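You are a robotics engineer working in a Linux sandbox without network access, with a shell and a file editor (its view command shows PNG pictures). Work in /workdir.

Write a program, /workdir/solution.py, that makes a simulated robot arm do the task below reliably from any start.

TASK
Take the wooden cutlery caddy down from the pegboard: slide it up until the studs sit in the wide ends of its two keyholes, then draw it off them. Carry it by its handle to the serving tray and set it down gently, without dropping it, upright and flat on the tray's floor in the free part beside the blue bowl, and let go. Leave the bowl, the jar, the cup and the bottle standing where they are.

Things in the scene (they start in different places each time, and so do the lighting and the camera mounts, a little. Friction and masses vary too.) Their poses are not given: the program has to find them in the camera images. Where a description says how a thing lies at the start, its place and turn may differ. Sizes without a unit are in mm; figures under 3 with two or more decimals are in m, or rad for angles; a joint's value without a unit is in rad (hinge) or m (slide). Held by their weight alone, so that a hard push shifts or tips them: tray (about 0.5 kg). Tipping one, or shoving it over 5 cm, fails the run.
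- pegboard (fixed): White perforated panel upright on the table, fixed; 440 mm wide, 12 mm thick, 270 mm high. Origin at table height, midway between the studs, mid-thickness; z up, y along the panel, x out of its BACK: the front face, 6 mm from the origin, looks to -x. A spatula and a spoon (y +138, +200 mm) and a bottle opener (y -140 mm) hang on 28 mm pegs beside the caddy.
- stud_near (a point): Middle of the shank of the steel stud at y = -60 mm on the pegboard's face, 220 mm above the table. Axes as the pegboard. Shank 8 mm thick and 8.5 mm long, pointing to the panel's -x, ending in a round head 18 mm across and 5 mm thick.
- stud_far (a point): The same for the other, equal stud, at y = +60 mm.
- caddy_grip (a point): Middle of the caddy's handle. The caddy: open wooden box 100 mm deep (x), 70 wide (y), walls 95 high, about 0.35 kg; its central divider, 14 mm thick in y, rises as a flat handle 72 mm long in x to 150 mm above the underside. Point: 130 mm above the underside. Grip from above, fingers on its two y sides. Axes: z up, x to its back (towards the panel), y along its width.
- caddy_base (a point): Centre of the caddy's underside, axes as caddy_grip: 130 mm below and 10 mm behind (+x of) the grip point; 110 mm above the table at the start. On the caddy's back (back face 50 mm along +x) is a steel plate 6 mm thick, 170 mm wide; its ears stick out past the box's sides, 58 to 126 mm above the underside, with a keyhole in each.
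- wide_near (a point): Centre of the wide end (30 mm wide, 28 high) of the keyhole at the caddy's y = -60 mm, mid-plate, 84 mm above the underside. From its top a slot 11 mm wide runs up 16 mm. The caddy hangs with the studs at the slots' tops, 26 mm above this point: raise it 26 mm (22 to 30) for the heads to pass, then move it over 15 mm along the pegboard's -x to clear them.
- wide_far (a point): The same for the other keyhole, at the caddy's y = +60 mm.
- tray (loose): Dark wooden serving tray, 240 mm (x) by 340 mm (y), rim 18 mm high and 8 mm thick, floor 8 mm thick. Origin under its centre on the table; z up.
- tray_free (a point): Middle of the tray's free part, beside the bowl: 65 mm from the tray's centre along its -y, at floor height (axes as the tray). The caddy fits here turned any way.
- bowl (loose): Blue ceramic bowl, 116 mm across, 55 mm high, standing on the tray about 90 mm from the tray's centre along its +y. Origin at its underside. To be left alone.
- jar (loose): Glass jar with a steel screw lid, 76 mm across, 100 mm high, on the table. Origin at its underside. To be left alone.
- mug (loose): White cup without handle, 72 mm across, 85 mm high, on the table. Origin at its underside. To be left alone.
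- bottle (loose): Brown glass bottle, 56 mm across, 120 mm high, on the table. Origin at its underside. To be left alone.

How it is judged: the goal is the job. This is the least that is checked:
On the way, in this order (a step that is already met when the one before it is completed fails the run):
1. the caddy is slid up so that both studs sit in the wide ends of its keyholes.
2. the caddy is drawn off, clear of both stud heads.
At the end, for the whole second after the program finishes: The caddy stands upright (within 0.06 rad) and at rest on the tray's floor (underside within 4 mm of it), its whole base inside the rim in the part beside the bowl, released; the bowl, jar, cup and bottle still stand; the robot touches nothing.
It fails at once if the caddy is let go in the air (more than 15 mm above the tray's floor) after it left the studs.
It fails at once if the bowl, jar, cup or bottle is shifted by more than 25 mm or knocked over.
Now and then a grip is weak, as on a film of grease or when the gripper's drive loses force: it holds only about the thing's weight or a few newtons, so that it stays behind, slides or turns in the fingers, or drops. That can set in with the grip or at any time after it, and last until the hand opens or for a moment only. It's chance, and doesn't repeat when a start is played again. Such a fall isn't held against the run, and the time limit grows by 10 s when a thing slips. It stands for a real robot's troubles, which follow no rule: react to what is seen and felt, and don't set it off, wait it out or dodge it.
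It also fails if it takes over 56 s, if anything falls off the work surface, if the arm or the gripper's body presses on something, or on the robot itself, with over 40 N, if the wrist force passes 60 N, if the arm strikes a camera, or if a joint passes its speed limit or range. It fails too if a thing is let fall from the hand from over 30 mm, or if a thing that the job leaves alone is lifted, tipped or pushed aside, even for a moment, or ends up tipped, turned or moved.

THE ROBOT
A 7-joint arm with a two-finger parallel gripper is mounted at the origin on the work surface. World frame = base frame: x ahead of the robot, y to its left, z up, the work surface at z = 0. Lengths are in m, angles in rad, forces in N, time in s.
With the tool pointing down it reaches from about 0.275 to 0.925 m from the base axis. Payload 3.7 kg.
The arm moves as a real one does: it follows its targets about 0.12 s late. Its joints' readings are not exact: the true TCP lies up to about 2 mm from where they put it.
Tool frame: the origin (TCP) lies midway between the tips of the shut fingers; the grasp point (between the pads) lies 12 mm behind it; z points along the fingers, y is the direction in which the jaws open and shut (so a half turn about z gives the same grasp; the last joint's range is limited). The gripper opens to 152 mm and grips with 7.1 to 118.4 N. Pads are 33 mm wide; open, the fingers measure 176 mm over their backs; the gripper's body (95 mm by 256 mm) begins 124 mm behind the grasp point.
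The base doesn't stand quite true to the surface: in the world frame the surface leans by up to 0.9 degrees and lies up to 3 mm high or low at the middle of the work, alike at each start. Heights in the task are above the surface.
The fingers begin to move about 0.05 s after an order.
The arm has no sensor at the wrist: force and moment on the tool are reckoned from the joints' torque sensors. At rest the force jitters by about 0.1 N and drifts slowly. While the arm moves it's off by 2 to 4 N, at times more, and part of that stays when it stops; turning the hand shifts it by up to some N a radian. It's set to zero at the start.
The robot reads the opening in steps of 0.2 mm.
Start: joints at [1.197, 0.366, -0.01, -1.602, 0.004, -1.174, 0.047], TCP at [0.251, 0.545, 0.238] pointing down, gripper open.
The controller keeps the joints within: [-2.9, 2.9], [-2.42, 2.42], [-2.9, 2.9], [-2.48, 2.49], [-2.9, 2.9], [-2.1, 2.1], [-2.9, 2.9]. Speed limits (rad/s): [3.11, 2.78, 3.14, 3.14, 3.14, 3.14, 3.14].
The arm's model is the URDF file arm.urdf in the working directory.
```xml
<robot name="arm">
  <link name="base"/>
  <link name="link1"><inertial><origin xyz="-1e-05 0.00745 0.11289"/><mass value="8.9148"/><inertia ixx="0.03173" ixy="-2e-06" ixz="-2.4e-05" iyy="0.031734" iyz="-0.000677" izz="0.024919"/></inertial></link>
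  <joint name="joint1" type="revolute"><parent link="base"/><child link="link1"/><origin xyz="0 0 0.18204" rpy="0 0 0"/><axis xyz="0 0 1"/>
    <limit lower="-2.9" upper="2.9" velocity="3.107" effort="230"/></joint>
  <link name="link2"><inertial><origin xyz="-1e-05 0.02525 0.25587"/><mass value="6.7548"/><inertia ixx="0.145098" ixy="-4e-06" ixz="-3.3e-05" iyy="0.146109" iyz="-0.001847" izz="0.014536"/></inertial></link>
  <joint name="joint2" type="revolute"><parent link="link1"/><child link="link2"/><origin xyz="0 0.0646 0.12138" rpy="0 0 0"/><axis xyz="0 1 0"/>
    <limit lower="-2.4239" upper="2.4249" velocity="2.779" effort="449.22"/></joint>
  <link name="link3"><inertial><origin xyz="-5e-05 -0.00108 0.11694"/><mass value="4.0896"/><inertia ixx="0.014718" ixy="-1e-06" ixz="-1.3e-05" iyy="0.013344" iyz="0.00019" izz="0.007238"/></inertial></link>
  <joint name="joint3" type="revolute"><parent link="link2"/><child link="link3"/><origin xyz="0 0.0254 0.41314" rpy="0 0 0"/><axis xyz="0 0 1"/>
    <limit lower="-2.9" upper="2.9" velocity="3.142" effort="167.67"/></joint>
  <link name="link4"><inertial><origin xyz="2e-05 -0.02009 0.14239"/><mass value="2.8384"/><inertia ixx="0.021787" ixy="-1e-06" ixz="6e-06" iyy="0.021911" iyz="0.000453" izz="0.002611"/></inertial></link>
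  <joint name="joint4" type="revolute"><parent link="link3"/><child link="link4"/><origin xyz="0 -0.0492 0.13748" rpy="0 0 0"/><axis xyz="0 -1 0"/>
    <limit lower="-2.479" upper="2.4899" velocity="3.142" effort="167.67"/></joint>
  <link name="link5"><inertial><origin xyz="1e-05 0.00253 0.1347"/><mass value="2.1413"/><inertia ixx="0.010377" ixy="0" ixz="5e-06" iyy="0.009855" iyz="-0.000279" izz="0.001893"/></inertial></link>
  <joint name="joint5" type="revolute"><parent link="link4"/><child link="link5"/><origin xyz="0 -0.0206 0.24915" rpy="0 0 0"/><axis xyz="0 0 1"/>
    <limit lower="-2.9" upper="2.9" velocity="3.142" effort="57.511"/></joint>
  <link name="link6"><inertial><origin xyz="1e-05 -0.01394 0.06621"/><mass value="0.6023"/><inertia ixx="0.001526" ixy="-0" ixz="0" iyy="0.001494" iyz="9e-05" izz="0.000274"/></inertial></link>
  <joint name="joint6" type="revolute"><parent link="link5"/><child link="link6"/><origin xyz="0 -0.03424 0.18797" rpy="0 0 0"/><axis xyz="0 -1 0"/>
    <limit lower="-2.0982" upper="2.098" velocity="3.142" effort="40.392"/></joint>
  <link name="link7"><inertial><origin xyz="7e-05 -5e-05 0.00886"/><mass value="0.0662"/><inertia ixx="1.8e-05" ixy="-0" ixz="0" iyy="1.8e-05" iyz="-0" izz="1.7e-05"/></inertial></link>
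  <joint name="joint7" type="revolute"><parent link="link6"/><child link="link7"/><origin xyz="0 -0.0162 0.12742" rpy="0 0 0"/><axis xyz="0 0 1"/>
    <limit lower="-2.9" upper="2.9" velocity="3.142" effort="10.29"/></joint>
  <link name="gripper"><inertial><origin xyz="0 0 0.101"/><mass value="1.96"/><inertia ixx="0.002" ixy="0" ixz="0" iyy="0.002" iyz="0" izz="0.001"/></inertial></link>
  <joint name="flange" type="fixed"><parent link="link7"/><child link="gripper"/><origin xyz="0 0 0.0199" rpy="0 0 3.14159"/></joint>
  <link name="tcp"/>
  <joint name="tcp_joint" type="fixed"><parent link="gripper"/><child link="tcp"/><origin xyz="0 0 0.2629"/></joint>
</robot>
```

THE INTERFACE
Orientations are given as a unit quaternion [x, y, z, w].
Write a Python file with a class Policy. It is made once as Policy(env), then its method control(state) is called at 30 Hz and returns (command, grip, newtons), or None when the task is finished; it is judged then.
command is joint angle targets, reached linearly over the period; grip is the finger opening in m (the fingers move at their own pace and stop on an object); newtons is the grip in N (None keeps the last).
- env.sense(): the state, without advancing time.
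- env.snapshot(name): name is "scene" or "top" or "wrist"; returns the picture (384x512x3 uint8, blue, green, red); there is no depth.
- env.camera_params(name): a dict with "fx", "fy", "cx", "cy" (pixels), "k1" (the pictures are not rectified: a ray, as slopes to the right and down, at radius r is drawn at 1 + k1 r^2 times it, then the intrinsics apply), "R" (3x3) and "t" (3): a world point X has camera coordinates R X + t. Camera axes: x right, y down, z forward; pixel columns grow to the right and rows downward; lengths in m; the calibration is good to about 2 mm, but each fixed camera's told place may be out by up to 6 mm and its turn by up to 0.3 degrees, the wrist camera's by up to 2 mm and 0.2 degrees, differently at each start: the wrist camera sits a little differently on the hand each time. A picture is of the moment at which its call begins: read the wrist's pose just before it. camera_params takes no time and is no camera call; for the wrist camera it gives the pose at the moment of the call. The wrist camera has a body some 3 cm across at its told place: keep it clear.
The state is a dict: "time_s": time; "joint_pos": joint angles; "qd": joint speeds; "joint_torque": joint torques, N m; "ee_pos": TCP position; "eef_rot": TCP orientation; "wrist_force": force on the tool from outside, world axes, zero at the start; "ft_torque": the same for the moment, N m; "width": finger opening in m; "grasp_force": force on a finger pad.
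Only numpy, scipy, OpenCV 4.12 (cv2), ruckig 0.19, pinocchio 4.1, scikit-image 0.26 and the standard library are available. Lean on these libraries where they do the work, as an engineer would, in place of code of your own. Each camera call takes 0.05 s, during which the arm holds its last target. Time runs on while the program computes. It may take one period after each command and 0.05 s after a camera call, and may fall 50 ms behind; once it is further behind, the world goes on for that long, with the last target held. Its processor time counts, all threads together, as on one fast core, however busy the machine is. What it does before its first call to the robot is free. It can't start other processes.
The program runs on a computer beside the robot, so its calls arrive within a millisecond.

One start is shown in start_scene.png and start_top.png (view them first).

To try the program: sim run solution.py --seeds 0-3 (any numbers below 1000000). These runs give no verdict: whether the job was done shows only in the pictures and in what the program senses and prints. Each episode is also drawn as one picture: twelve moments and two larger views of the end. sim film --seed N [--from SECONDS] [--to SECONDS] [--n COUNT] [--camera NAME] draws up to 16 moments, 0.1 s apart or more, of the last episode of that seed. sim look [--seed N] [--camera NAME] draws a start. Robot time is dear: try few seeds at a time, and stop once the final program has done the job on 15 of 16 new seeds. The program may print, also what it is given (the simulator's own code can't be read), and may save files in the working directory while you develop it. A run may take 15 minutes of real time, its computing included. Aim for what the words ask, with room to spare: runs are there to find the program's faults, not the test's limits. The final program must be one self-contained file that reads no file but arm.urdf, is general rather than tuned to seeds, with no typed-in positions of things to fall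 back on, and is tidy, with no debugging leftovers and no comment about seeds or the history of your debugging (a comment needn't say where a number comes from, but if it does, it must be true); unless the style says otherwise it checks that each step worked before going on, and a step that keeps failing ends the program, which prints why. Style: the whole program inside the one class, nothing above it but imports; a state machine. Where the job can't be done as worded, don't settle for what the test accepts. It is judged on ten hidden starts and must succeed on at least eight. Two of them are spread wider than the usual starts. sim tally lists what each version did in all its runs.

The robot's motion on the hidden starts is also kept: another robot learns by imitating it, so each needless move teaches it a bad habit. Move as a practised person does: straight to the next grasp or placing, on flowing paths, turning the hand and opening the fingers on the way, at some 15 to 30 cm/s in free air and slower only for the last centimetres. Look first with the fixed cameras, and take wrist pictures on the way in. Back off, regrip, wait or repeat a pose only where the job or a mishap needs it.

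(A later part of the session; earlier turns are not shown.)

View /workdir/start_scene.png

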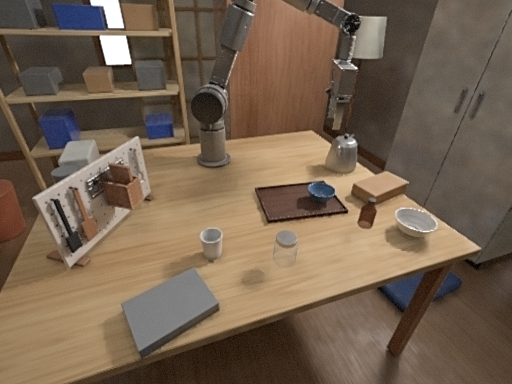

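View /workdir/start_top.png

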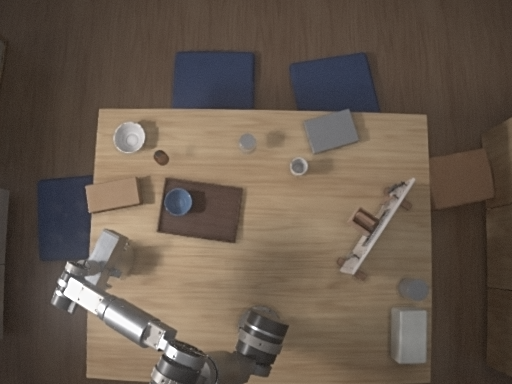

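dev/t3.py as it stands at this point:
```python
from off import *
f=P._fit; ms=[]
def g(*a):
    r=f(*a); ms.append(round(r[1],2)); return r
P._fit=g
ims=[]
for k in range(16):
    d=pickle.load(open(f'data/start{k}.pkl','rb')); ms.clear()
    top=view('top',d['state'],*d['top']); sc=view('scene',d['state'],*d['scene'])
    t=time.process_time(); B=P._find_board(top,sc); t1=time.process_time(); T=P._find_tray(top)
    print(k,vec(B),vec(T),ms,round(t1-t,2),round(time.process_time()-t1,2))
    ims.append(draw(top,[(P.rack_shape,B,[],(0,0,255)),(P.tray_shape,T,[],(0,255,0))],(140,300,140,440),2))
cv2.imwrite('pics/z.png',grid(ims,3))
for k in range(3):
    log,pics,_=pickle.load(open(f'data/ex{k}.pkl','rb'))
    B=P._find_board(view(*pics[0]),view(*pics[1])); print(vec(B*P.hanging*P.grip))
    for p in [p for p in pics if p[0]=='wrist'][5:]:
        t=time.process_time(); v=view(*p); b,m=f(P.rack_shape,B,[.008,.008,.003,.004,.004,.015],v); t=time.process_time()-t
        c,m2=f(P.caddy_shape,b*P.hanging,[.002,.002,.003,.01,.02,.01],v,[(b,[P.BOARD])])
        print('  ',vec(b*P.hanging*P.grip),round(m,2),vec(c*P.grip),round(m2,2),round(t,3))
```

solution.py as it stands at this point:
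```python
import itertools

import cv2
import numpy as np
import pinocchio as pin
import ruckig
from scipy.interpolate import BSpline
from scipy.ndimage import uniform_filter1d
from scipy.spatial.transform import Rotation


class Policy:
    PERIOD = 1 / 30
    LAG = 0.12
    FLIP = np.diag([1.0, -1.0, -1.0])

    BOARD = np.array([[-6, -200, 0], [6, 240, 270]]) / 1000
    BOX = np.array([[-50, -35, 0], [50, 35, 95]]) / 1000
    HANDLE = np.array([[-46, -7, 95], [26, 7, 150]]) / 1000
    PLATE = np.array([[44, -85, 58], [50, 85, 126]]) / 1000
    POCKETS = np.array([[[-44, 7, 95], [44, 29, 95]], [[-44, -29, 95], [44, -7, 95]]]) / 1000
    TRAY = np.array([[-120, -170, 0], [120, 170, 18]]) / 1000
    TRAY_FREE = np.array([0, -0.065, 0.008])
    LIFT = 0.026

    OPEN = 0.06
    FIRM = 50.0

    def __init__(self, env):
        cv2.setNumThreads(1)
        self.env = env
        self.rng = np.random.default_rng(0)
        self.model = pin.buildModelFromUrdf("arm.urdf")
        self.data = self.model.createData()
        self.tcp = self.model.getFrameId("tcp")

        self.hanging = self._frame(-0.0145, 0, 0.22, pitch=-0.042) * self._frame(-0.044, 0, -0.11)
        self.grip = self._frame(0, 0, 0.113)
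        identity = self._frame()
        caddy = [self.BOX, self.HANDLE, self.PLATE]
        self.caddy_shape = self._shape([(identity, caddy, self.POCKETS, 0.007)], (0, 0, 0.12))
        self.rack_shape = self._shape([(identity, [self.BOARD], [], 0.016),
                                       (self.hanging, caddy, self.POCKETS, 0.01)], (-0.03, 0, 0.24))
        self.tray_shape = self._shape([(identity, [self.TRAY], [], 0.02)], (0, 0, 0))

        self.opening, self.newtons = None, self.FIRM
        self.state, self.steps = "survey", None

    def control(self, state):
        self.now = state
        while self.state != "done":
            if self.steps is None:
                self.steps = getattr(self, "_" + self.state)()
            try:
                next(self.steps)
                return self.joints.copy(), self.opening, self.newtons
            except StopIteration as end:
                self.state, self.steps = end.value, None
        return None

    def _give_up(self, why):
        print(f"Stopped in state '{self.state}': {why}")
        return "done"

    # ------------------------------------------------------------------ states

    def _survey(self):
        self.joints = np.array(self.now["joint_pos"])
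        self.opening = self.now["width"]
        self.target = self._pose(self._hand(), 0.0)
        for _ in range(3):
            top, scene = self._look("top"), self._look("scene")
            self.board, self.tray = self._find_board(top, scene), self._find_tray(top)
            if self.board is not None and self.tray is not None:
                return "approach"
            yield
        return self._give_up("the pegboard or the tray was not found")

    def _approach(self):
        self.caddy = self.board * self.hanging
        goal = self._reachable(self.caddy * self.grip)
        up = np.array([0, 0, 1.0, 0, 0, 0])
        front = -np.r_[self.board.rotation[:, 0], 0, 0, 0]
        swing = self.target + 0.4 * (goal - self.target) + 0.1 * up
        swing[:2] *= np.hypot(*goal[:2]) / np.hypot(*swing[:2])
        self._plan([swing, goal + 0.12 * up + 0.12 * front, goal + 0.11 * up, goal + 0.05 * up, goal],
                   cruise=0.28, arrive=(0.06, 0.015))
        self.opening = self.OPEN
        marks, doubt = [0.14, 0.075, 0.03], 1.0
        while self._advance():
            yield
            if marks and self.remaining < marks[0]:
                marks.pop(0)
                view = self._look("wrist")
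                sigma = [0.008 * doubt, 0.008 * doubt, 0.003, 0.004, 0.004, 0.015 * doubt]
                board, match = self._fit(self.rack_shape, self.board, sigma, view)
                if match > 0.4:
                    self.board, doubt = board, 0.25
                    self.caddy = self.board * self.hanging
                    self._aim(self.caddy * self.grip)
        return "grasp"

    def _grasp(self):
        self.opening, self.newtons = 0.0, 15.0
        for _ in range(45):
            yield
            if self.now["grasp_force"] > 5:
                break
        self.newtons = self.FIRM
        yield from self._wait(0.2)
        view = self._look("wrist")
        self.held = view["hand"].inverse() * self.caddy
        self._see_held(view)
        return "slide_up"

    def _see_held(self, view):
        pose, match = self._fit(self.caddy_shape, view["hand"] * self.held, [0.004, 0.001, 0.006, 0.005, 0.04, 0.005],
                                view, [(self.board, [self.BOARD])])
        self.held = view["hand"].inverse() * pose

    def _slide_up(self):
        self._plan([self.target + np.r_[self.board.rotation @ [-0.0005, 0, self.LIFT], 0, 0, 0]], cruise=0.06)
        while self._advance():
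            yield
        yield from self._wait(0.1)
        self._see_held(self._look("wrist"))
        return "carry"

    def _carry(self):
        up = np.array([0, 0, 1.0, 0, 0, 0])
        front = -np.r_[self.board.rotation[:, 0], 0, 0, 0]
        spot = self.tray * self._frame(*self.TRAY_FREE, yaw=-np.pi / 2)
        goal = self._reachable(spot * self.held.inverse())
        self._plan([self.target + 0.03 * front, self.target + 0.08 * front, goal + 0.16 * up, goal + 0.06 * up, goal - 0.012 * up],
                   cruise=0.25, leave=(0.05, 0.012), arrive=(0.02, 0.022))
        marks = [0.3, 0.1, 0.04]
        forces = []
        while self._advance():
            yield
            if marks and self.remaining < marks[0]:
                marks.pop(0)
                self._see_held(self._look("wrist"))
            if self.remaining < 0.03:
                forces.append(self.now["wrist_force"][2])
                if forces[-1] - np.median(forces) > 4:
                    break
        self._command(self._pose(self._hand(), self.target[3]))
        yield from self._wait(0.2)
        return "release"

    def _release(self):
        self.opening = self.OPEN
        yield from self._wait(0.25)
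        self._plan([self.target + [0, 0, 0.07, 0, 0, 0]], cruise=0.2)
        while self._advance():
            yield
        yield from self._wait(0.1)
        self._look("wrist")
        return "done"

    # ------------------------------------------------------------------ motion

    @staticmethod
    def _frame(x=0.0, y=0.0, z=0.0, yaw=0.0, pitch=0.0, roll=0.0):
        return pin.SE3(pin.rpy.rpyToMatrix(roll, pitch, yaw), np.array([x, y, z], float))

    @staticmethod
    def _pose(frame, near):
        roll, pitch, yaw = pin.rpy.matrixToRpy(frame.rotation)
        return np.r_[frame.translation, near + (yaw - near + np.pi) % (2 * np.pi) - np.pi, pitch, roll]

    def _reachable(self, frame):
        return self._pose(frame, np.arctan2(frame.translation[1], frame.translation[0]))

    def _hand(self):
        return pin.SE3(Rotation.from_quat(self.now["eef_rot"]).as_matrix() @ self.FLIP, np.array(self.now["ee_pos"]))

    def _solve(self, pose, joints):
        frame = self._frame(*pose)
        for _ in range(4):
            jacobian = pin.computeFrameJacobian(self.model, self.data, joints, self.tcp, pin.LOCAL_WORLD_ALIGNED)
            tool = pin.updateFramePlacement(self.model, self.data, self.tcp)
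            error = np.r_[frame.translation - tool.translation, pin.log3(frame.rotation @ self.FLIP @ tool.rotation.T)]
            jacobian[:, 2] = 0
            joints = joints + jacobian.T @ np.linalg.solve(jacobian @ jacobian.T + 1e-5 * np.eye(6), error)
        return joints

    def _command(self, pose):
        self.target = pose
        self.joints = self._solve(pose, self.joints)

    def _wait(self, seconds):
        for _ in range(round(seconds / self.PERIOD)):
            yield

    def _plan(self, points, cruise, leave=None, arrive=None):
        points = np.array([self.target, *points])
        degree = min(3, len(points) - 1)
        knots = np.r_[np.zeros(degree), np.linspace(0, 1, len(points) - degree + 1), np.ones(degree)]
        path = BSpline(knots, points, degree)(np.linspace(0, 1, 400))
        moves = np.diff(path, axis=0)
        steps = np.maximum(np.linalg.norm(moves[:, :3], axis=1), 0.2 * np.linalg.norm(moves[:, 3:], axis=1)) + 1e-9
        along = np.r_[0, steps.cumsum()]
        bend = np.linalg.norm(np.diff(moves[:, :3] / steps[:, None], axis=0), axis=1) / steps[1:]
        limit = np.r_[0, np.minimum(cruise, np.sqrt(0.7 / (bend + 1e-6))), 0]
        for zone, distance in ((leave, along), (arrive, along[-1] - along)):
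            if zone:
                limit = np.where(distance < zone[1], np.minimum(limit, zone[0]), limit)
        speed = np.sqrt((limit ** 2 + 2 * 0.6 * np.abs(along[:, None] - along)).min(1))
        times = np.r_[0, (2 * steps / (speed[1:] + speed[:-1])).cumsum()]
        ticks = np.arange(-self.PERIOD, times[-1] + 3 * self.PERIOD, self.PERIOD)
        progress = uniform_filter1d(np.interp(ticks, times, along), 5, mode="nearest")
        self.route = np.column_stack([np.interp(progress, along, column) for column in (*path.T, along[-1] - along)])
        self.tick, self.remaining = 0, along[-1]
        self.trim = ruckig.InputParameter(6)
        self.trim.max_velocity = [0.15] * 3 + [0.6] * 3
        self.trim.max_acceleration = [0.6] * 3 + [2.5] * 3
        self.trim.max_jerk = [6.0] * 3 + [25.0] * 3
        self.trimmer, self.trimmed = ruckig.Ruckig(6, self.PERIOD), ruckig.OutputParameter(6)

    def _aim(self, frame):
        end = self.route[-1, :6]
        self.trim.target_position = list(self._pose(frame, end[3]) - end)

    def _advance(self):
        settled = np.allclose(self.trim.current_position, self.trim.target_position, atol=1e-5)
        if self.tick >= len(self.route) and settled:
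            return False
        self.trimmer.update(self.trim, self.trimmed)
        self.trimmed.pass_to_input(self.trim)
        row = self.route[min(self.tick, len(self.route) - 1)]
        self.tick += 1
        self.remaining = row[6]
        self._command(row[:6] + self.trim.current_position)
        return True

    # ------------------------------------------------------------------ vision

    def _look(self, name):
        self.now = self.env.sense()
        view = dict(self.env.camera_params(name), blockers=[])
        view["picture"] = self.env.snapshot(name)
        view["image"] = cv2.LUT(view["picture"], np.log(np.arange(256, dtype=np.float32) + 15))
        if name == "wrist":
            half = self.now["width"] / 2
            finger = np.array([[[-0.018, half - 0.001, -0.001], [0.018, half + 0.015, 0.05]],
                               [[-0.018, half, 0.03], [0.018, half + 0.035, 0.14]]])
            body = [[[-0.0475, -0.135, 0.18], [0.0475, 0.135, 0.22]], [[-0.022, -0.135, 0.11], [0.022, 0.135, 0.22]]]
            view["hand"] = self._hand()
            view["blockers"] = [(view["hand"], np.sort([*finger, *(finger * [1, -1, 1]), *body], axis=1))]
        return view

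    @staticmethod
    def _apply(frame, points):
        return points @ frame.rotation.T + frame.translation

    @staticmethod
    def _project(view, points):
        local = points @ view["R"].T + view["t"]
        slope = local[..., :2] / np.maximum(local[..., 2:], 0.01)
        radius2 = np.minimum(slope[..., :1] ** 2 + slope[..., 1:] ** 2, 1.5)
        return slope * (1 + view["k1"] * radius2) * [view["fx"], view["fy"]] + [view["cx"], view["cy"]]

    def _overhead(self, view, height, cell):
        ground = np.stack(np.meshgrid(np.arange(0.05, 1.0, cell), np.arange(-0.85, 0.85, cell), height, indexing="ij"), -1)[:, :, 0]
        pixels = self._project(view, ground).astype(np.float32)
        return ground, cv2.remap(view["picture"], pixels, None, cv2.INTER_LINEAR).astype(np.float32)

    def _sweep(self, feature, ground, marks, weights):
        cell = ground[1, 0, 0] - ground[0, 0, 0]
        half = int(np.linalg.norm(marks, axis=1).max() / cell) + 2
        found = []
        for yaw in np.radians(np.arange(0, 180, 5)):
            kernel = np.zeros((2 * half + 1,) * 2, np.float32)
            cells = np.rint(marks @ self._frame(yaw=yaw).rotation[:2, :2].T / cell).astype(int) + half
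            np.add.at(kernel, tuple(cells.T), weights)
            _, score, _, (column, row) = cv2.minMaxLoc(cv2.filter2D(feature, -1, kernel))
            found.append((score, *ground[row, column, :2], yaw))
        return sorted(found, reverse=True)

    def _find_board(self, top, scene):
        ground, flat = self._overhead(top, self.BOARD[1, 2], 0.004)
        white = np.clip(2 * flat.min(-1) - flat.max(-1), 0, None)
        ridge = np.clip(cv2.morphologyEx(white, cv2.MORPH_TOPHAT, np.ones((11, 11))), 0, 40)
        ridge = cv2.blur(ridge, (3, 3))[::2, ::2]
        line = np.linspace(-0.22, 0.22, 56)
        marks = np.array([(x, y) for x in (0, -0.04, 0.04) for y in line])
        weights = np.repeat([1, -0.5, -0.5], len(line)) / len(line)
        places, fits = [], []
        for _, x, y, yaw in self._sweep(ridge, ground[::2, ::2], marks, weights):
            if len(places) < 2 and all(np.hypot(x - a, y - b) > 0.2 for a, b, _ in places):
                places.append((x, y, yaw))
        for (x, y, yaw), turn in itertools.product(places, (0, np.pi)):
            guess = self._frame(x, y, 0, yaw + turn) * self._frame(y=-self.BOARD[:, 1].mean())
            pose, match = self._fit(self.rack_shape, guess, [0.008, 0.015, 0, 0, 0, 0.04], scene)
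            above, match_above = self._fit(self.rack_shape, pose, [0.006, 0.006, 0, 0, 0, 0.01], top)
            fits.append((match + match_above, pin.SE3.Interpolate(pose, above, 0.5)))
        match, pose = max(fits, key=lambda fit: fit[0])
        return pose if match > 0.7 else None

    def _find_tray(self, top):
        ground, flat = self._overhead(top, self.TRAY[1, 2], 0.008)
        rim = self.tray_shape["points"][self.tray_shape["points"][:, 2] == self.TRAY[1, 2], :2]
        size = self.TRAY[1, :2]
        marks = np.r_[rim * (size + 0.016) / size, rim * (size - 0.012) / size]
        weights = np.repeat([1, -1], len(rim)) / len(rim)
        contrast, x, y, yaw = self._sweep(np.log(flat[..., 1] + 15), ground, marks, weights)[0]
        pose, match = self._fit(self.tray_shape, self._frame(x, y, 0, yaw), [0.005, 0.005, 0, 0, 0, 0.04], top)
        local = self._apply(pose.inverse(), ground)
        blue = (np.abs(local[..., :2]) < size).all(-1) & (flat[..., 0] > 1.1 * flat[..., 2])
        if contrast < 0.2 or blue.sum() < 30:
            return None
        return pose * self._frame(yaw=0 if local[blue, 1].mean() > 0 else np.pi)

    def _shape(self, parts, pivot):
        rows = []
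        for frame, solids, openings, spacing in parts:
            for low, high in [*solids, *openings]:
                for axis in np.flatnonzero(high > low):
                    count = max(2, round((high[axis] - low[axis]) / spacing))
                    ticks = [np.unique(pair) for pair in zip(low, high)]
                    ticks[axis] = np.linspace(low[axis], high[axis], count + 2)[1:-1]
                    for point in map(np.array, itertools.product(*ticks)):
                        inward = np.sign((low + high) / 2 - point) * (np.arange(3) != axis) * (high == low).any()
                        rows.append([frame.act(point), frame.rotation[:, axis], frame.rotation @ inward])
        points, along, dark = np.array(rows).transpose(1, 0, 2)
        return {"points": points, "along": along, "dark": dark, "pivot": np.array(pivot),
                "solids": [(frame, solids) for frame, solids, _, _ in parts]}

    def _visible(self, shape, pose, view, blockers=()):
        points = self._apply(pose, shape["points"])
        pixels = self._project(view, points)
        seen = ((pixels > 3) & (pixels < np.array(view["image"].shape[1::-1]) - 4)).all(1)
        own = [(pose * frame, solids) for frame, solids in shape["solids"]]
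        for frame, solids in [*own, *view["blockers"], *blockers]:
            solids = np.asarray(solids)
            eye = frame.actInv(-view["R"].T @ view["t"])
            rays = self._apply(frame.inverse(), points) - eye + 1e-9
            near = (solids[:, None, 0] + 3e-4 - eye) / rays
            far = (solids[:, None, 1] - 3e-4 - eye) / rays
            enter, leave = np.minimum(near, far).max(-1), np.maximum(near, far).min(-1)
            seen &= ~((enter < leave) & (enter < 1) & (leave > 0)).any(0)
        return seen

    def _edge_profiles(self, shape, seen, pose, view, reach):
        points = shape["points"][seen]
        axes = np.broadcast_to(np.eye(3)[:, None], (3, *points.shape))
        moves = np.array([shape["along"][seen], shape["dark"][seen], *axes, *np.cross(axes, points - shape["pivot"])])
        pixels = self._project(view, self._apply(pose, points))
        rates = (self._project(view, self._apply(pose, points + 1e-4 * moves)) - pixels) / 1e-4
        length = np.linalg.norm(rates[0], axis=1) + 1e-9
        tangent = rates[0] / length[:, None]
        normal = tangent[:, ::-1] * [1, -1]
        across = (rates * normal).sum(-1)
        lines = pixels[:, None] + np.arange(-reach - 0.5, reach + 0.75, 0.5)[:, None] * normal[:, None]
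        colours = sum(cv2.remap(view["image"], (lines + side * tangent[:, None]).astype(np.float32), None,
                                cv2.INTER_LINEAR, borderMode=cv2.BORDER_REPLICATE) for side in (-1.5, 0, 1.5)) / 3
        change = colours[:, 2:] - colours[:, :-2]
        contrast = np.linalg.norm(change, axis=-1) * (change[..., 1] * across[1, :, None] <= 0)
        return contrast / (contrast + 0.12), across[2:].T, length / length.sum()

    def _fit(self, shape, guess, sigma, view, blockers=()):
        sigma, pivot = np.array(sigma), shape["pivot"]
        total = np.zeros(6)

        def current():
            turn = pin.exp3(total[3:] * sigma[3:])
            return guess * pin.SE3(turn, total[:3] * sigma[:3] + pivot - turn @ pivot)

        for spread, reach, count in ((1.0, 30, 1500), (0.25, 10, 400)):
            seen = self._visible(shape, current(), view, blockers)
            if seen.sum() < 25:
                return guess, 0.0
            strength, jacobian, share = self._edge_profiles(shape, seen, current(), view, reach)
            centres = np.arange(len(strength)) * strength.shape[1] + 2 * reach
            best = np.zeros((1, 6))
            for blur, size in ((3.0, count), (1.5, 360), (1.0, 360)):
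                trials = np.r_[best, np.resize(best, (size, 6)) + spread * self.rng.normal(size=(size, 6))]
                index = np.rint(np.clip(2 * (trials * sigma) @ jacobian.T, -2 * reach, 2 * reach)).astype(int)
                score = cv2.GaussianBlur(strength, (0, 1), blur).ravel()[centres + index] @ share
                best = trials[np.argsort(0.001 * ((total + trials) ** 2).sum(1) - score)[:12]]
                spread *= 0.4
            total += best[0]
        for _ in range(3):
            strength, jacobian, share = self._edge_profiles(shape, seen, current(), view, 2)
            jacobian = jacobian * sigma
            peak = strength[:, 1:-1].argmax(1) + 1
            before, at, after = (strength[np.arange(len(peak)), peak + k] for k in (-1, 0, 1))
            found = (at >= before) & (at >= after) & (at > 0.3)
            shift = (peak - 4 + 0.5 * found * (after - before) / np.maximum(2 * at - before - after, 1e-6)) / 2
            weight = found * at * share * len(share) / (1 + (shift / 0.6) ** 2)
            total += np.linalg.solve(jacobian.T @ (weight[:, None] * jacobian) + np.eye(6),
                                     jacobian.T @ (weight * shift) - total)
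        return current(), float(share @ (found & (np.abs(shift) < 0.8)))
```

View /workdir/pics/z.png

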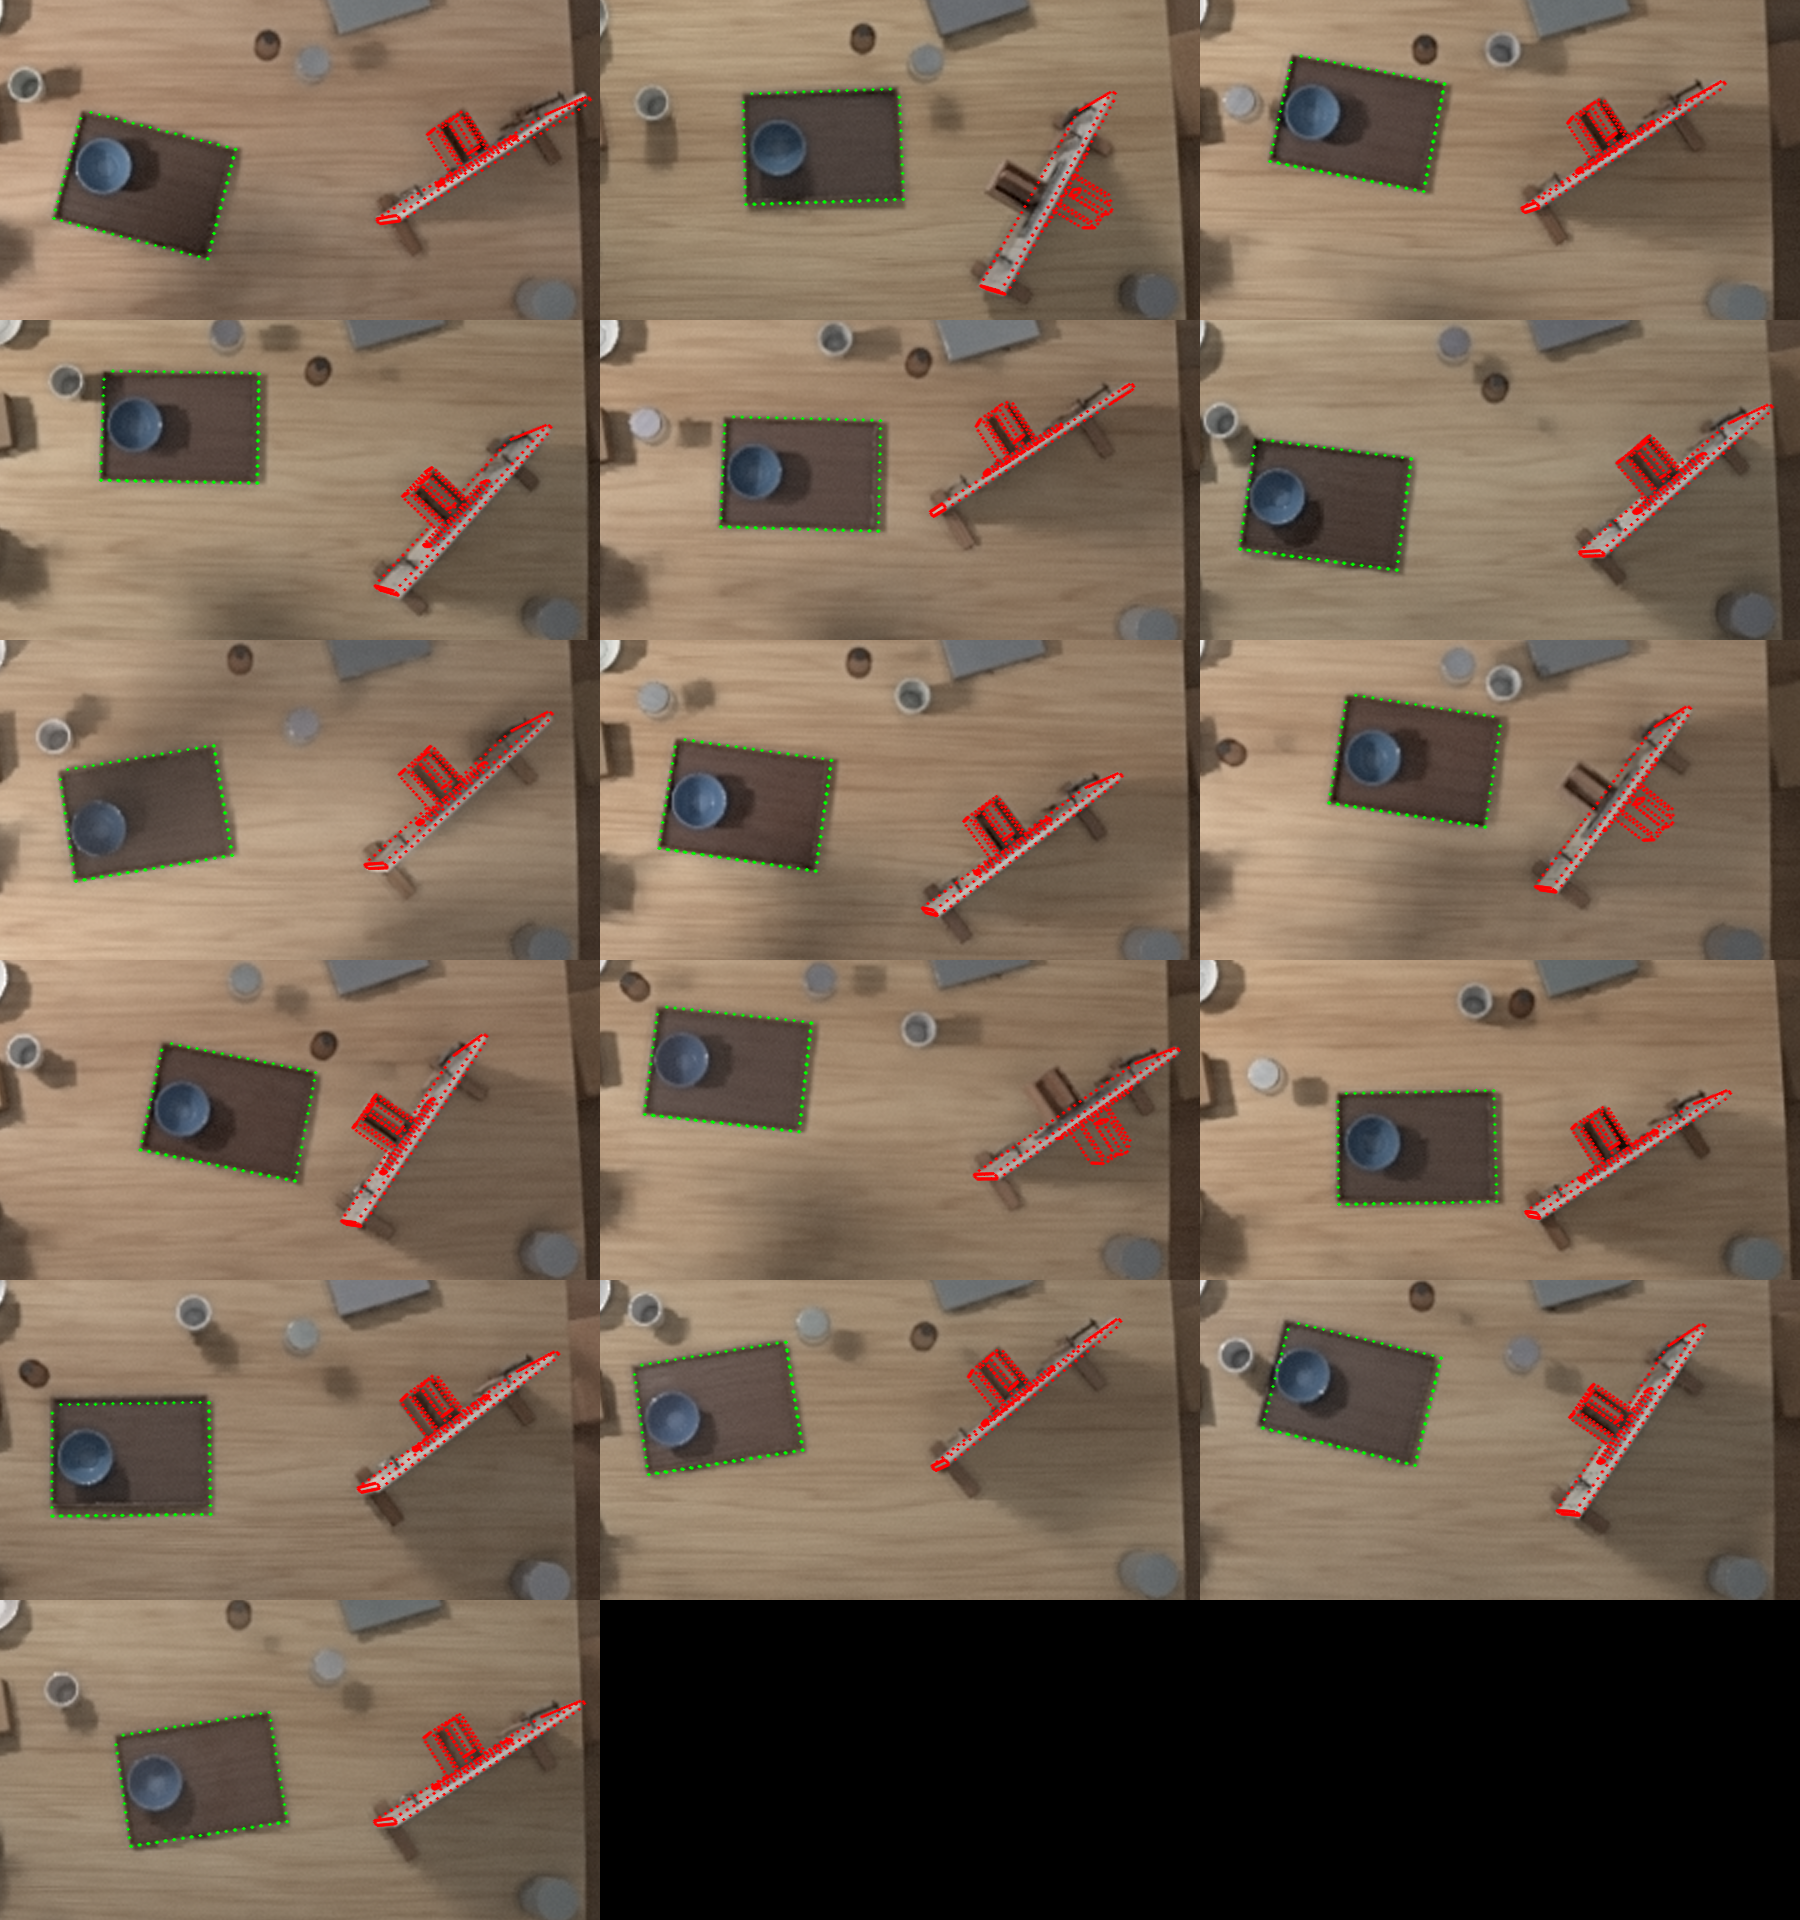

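```bash
cd /workdir; python - <<'E'
s=open('solution.py').read()
s=s.replace("""            above, match_above = self._fit(self.rack_shape, pose, [0.006, 0.006, 0, 0, 0, 0.01], top)
            fits.append((match + match_above, pin""","""            above, match_above = self._fit(self.rack_shape, pose, [0.006, 0.006, 0, 0, 0, 0.01], top)
            _, match_caddy = self._fit(self.caddy_shape, above * self.hanging, [0.002, 0.002, 0, 0, 0, 0], top)
            fits.append((match + match_above + match_caddy, pin""")
s=s.replace("match > 0.7 else","match > 1.1 else").replace("0.22, pitch=-0.042","0.219, pitch=-0.03")
open('solution.py','w').write(s)
E
OMP_NUM_THREADS=1 python dev/t3.py
cat > dev/wrap.py <<'E'

import pickle as _pk, time as _tm
_Base = Policy
class _Env:
    def __init__(s, env, pics): s.e, s.pics = env, pics
    def sense(s): s.s = s.e.sense(); return s.s
    def camera_params(s, n): s.c = s.e.camera_params(n); return s.c
    def snapshot(s, n):
        im = s.e.snapshot(n); s.pics.append((n, s.s, s.c, im)); return im
def _v(T): return np.r_[T.translation*1000, np.degrees(pin.rpy.matrixToRpy(T.rotation))[::-1]].round(1)
class Policy(_Base):
    def __init__(self, env):
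        self.log, self.pics, self.fits, self.last = [], [], [], None
        np.set_printoptions(precision=1, suppress=True, linewidth=200)
        super().__init__(_Env(env, self.pics))
    def _fit(self, shape, guess, sigma, view, *a, **k):
        r = super()._fit(shape, guess, sigma, view, *a, **k)
        name = [n for n, v in vars(self).items() if v is shape]
        self.fits.append((len(self.pics)-1, self.state, name[0] if name else '?', guess.homogeneous, r[0].homogeneous, r[1]))
        if VERBOSE and 'hand' in view and self.state not in QUIET:
            print(f"   {self.now['time_s']:.2f} {name} {_v(r[0])} inhand {_v(view['hand'].inverse()*r[0]*self.grip)} m={r[1]:.2f}")
        return r
    def control(self, s):
        try:
            r = super().control(s)
        except Exception:
            import traceback; print(traceback.format_exc()); r = None
        if r is not None: r = self.inject(s, r)
        if self.state != self.last:
            print(f"{s['time_s']:.2f} -> {self.state} w={s['width']*1000:.1f} F={s['wrist_force']}"); self.last = self.state
        if r is not None: self.log.append((s, self.state, self.target.copy(), r))
        else:
            for n in ('top', 'scene', 'wrist'): self._look(n)
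            fn = f"/workdir/data/{TAG}_{int(self.tray.translation[0]*1000)}_{int(self.tray.translation[1]*1000)}.pkl"
            _pk.dump(dict(log=self.log, pics=self.pics, fits=self.fits, board=self.board.homogeneous, tray=self.tray.homogeneous), open(fn, 'wb')); print(fn)
        return r
    def inject(self, s, r): return r
VERBOSE = True; QUIET = ()
E
cat > dev/go.sh <<'E'
#!/bin/bash
# go.sh TAG SEEDS [extra.py]
cd /workdir; { cat solution.py dev/wrap.py; echo "TAG='$1'"; [ -n "$3" ] && cat $3; } > dev/logged.py; sim run dev/logged.py --seeds $2
E
chmod +x dev/go.sh
```

```text
0 [ 446.3 -467.2    0.  -150.     0.     0. ] [429.3 204.2   0.  -14.6   0.    0. ] [0.53, 0.43, 0.23, 0.53, 0.57, 0.46, 0.41, 0.18, 0.17, 0.48, 0.2, 0.15, 0.88] 0.24 0.06
1 [ 371.7 -388.8    0.  -122.4    0.     0. ] [504.1  56.9   0.    0.8  -0.    0. ] [0.61, 0.47, 0.31, 0.52, 0.54, 0.55, 0.29, 0.18, 0.18, 0.2, 0.28, 0.2, 0.93] 0.22 0.06
2 [ 487.  -352.5    0.  -147.     0.     0. ] [562.8 178.    0.  -10.    0.    0. ] [0.48, 0.41, 0.21, 0.46, 0.64, 0.63, 0.35, 0.24, 0.12, 0.16, 0.31, 0.18, 0.96] 0.22 0.06
3 [ 376.  -416.8    0.  -133.     0.     0. ] [569.7 152.8   0.    0.4  -0.    0. ] [0.52, 0.44, 0.23, 0.46, 0.59, 0.55, 0.26, 0.12, 0.12, 0.14, 0.25, 0.19, 0.95] 0.22 0.06
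4 [ 514.5 -351.3    0.  -147.6    0.     0. ] [490.6  89.1   0.   -0.8   0.    0. ] [0.54, 0.5, 0.29, 0.46, 0.67, 0.58, 0.15, 0.13, 0.09, 0.14, 0.14, 0.16, 0.73] 0.22 0.06
5 [ 427.  -453.8    0.  -141.5    0.     0. ] [419.7 249.7   0.   -8.    0.    0. ] [0.62, 0.37, 0.23, 0.49, 0.63, 0.6, 0.25, 0.13, 0.1, 0.15, 0.16, 0.23, 0.77] 0.21 0.06
6 [ 475.  -431.1    0.  -138.2    0.     0. ] [450.3 195.8   0.   10.3  -0.    0. ] [0.49, 0.3, 0.22, 0.59, 0.64, 0.5, 0.25, 0.22, 0.33, 0.27, 0.22, 0.19, 0.96] 0.22 0.06
7 [ 367.2 -325.3    0.  -143.2    0.     0. ] [462.6 222.8   0.   -6.2   0.    0. ] [0.57, 0.43, 0.26, 0.45, 0.65, 0.52, 0.25, 0.17, 0.14, 0.15, 0.17, 0.17, 0.95] 0.19 0.06
8 [ 461.9 -346.8    0.  -126.     0.     0. ] [560.1  41.6   0.   -7.4   0.    0. ] [0.63, 0.44, 0.24, 0.47, 0.55, 0.48, 0.28, 0.17, 0.11, 0.15, 0.18, 0.18, 0.96] 0.2 0.06
9 [ 417.7 -328.5    0.  -127.1    0.     0. ] [506.7  33.1   0.  -12.9   0.    0. ] [0.6, 0.39, 0.22, 0.48, 0.59, 0.5, 0.28, 0.21, 0.08, 0.19, 0.14, 0.16, 1.0] 0.2 0.06
10 [ 452.  -470.     0.  -145.6    0.     0. ] [557.8 241.6   0.   -4.8   0.    0. ] [0.66, 0.36, 0.22, 0.43, 0.61, 0.5, 0.27, 0.12, 0.06, 0.17, 0.21, 0.14, 0.98] 0.2 0.06
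11 [ 370.1 -335.4    0.  -148.7    0.     0. ] [410.8  72.7   0.    0.7  -0.    0. ] [0.63, 0.45, 0.18, 0.49, 0.66, 0.53, 0.32, 0.14, 0.03, 0.14, 0.16, 0.13, 1.0] 0.2 0.06
12 [ 486.4 -417.9    0.  -144.7    0.     0. ] [434.9 237.7   0.    1.2  -0.    0. ] [0.62, 0.43, 0.17, 0.53, 0.65, 0.56, 0.29, 0.23, 0.24, 0.27, 0.14, 0.19, 0.7] 0.2 0.06
13 [ 533.2 -347.1    0.  -142.3    0.     0. ] [547.  280.6   0.    8.6  -0.    0. ] [0.55, 0.39, 0.19, 0.46, 0.62, 0.62, 0.29, 0.22, 0.24, 0.27, 0.18, 0.28, 0.66] 0.21 0.06
14 [ 467.3 -373.8    0.  -124.9    0.     0. ] [551.1 192.3   0.  -12.3   0.    0. ] [0.57, 0.43, 0.23, 0.41, 0.59, 0.53, 0.2, 0.15, 0.08, 0.14, 0.15, 0.21, 0.94] 0.2 0.06
15 [ 432.1 -440.3    0.  -148.4    0.     0. ] [417.9 109.7   0.   10.   -0.    0. ] [0.65, 0.42, 0.17, 0.43, 0.63, 0.55, 0.34, 0.28, 0.25, 0.22, 0.25, 0.29, 0.88] 0.21 0.06
[ 402.5 -339.4  220.7 -122.5   -1.7    0. ]
   [ 400.6 -343.5  216.1 -122.5   -1.8   -0.1] 0.66 [ 400.4 -344.3  212.7 -122.1   -1.4   -0.3] 0.73 0.01
   [ 401.3 -343.6  214.7 -122.    -1.8   -0.1] 0.77 [ 401.  -344.   213.8 -121.8   -1.8   -0.2] 0.88 0.011
   [ 401.5 -343.9  214.9 -121.8   -1.6   -0. ] 0.71 [ 401.3 -344.2  214.2 -121.8   -1.5   -0.1] 0.83 0.011
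   [ 401.6 -344.2  216.4 -121.9   -1.8   -0. ] 0.74 [ 401.5 -344.4  214.7 -121.7   -1.2    0. ] 0.85 0.012
   [ 401.3 -344.6  216.8 -121.9   -1.7   -0. ] 0.71 [ 401.2 -344.9  215.7 -121.7   -1.5    0.1] 0.74 0.013
   [ 401.1 -345.   216.7 -121.9   -1.9   -0. ] 0.65 [ 401.  -345.2  215.7 -121.8   -1.4    0. ] 0.83 0.013
   [ 401.1 -345.2  215.4 -121.9   -1.8    0.1] 0.64 [ 400.9 -345.5  215.7 -121.9   -1.     0.2] 0.87 0.013
[ 496.4 -438.3  220.7 -150.1   -1.7    0. ]
   [ 500.6 -436.7  215.5 -148.9   -1.8   -0. ] 0.69 [ 500.3 -437.4  213.  -148.5   -1.8    0.1] 0.76 0.013
   [ 500.8 -436.7  215.2 -148.5   -1.6    0.1] 0.85 [ 500.5 -437.   214.1 -148.5   -1.3    0.4] 0.9 0.012
   [ 500.8 -436.7  215.5 -148.6   -1.6    0.1] 0.73 [ 500.7 -436.8  213.6 -148.5   -1.2    0.4] 0.78 0.013
   [ 500.9 -436.8  216.2 -148.6   -1.5    0.1] 0.68 [ 501.  -436.8  214.2 -148.3   -0.4    0.5] 0.83 0.013
   [ 500.6 -437.   217.2 -148.6   -1.6    0.1] 0.74 [ 500.6 -437.1  216.1 -148.6   -1.7    0.5] 0.72 0.012
   [ 500.4 -437.4  216.3 -148.6   -1.7    0.1] 0.77 [ 500.4 -437.4  216.1 -148.6   -1.8    0.4] 0.77 0.011
   [ 500.2 -437.9  217.1 -148.6   -1.7    0. ] 0.73 [ 500.3 -437.7  216.3 -148.5   -1.6    0.1] 0.75 0.011
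[ 536.5 -320.4  220.7 -146.9   -1.7    0. ]
   [ 528.8 -320.7  214.4 -147.1   -1.9   -0.1] 0.71 [ 528.6 -321.1  213.  -147.    -2.5   -0.3] 0.8 0.012
   [ 529.6 -320.2  215.1 -146.8   -1.8   -0.1] 0.77 [ 529.3 -320.5  213.9 -146.6   -1.6    0.2] 0.86 0.012
   [ 530.1 -320.2  215.8 -146.7   -1.6    0.1] 0.63 [ 529.8 -320.3  213.7 -146.6   -1.3    0.9] 0.73 0.012
   [ 530.2 -320.1  216.5 -146.6   -1.7    0.1] 0.63 [ 529.9 -320.   215.4 -146.7   -1.4    0.6] 0.77 0.013
   [ 530.1 -320.3  217.3 -146.5   -1.7    0. ] 0.61 [ 530.1 -320.3  216.  -146.5   -1.9    0.4] 0.62 0.01
   [ 530.3 -320.5  216.4 -146.6   -1.7    0. ] 0.62 [ 530.4 -320.3  214.8 -146.6   -1.4    0.4] 0.67 0.011
   [ 530.2 -320.9  217.  -146.5   -1.6    0. ] 0.69 [ 530.3 -320.7  215.8 -146.6   -1.5    0.2] 0.74 0.011
```

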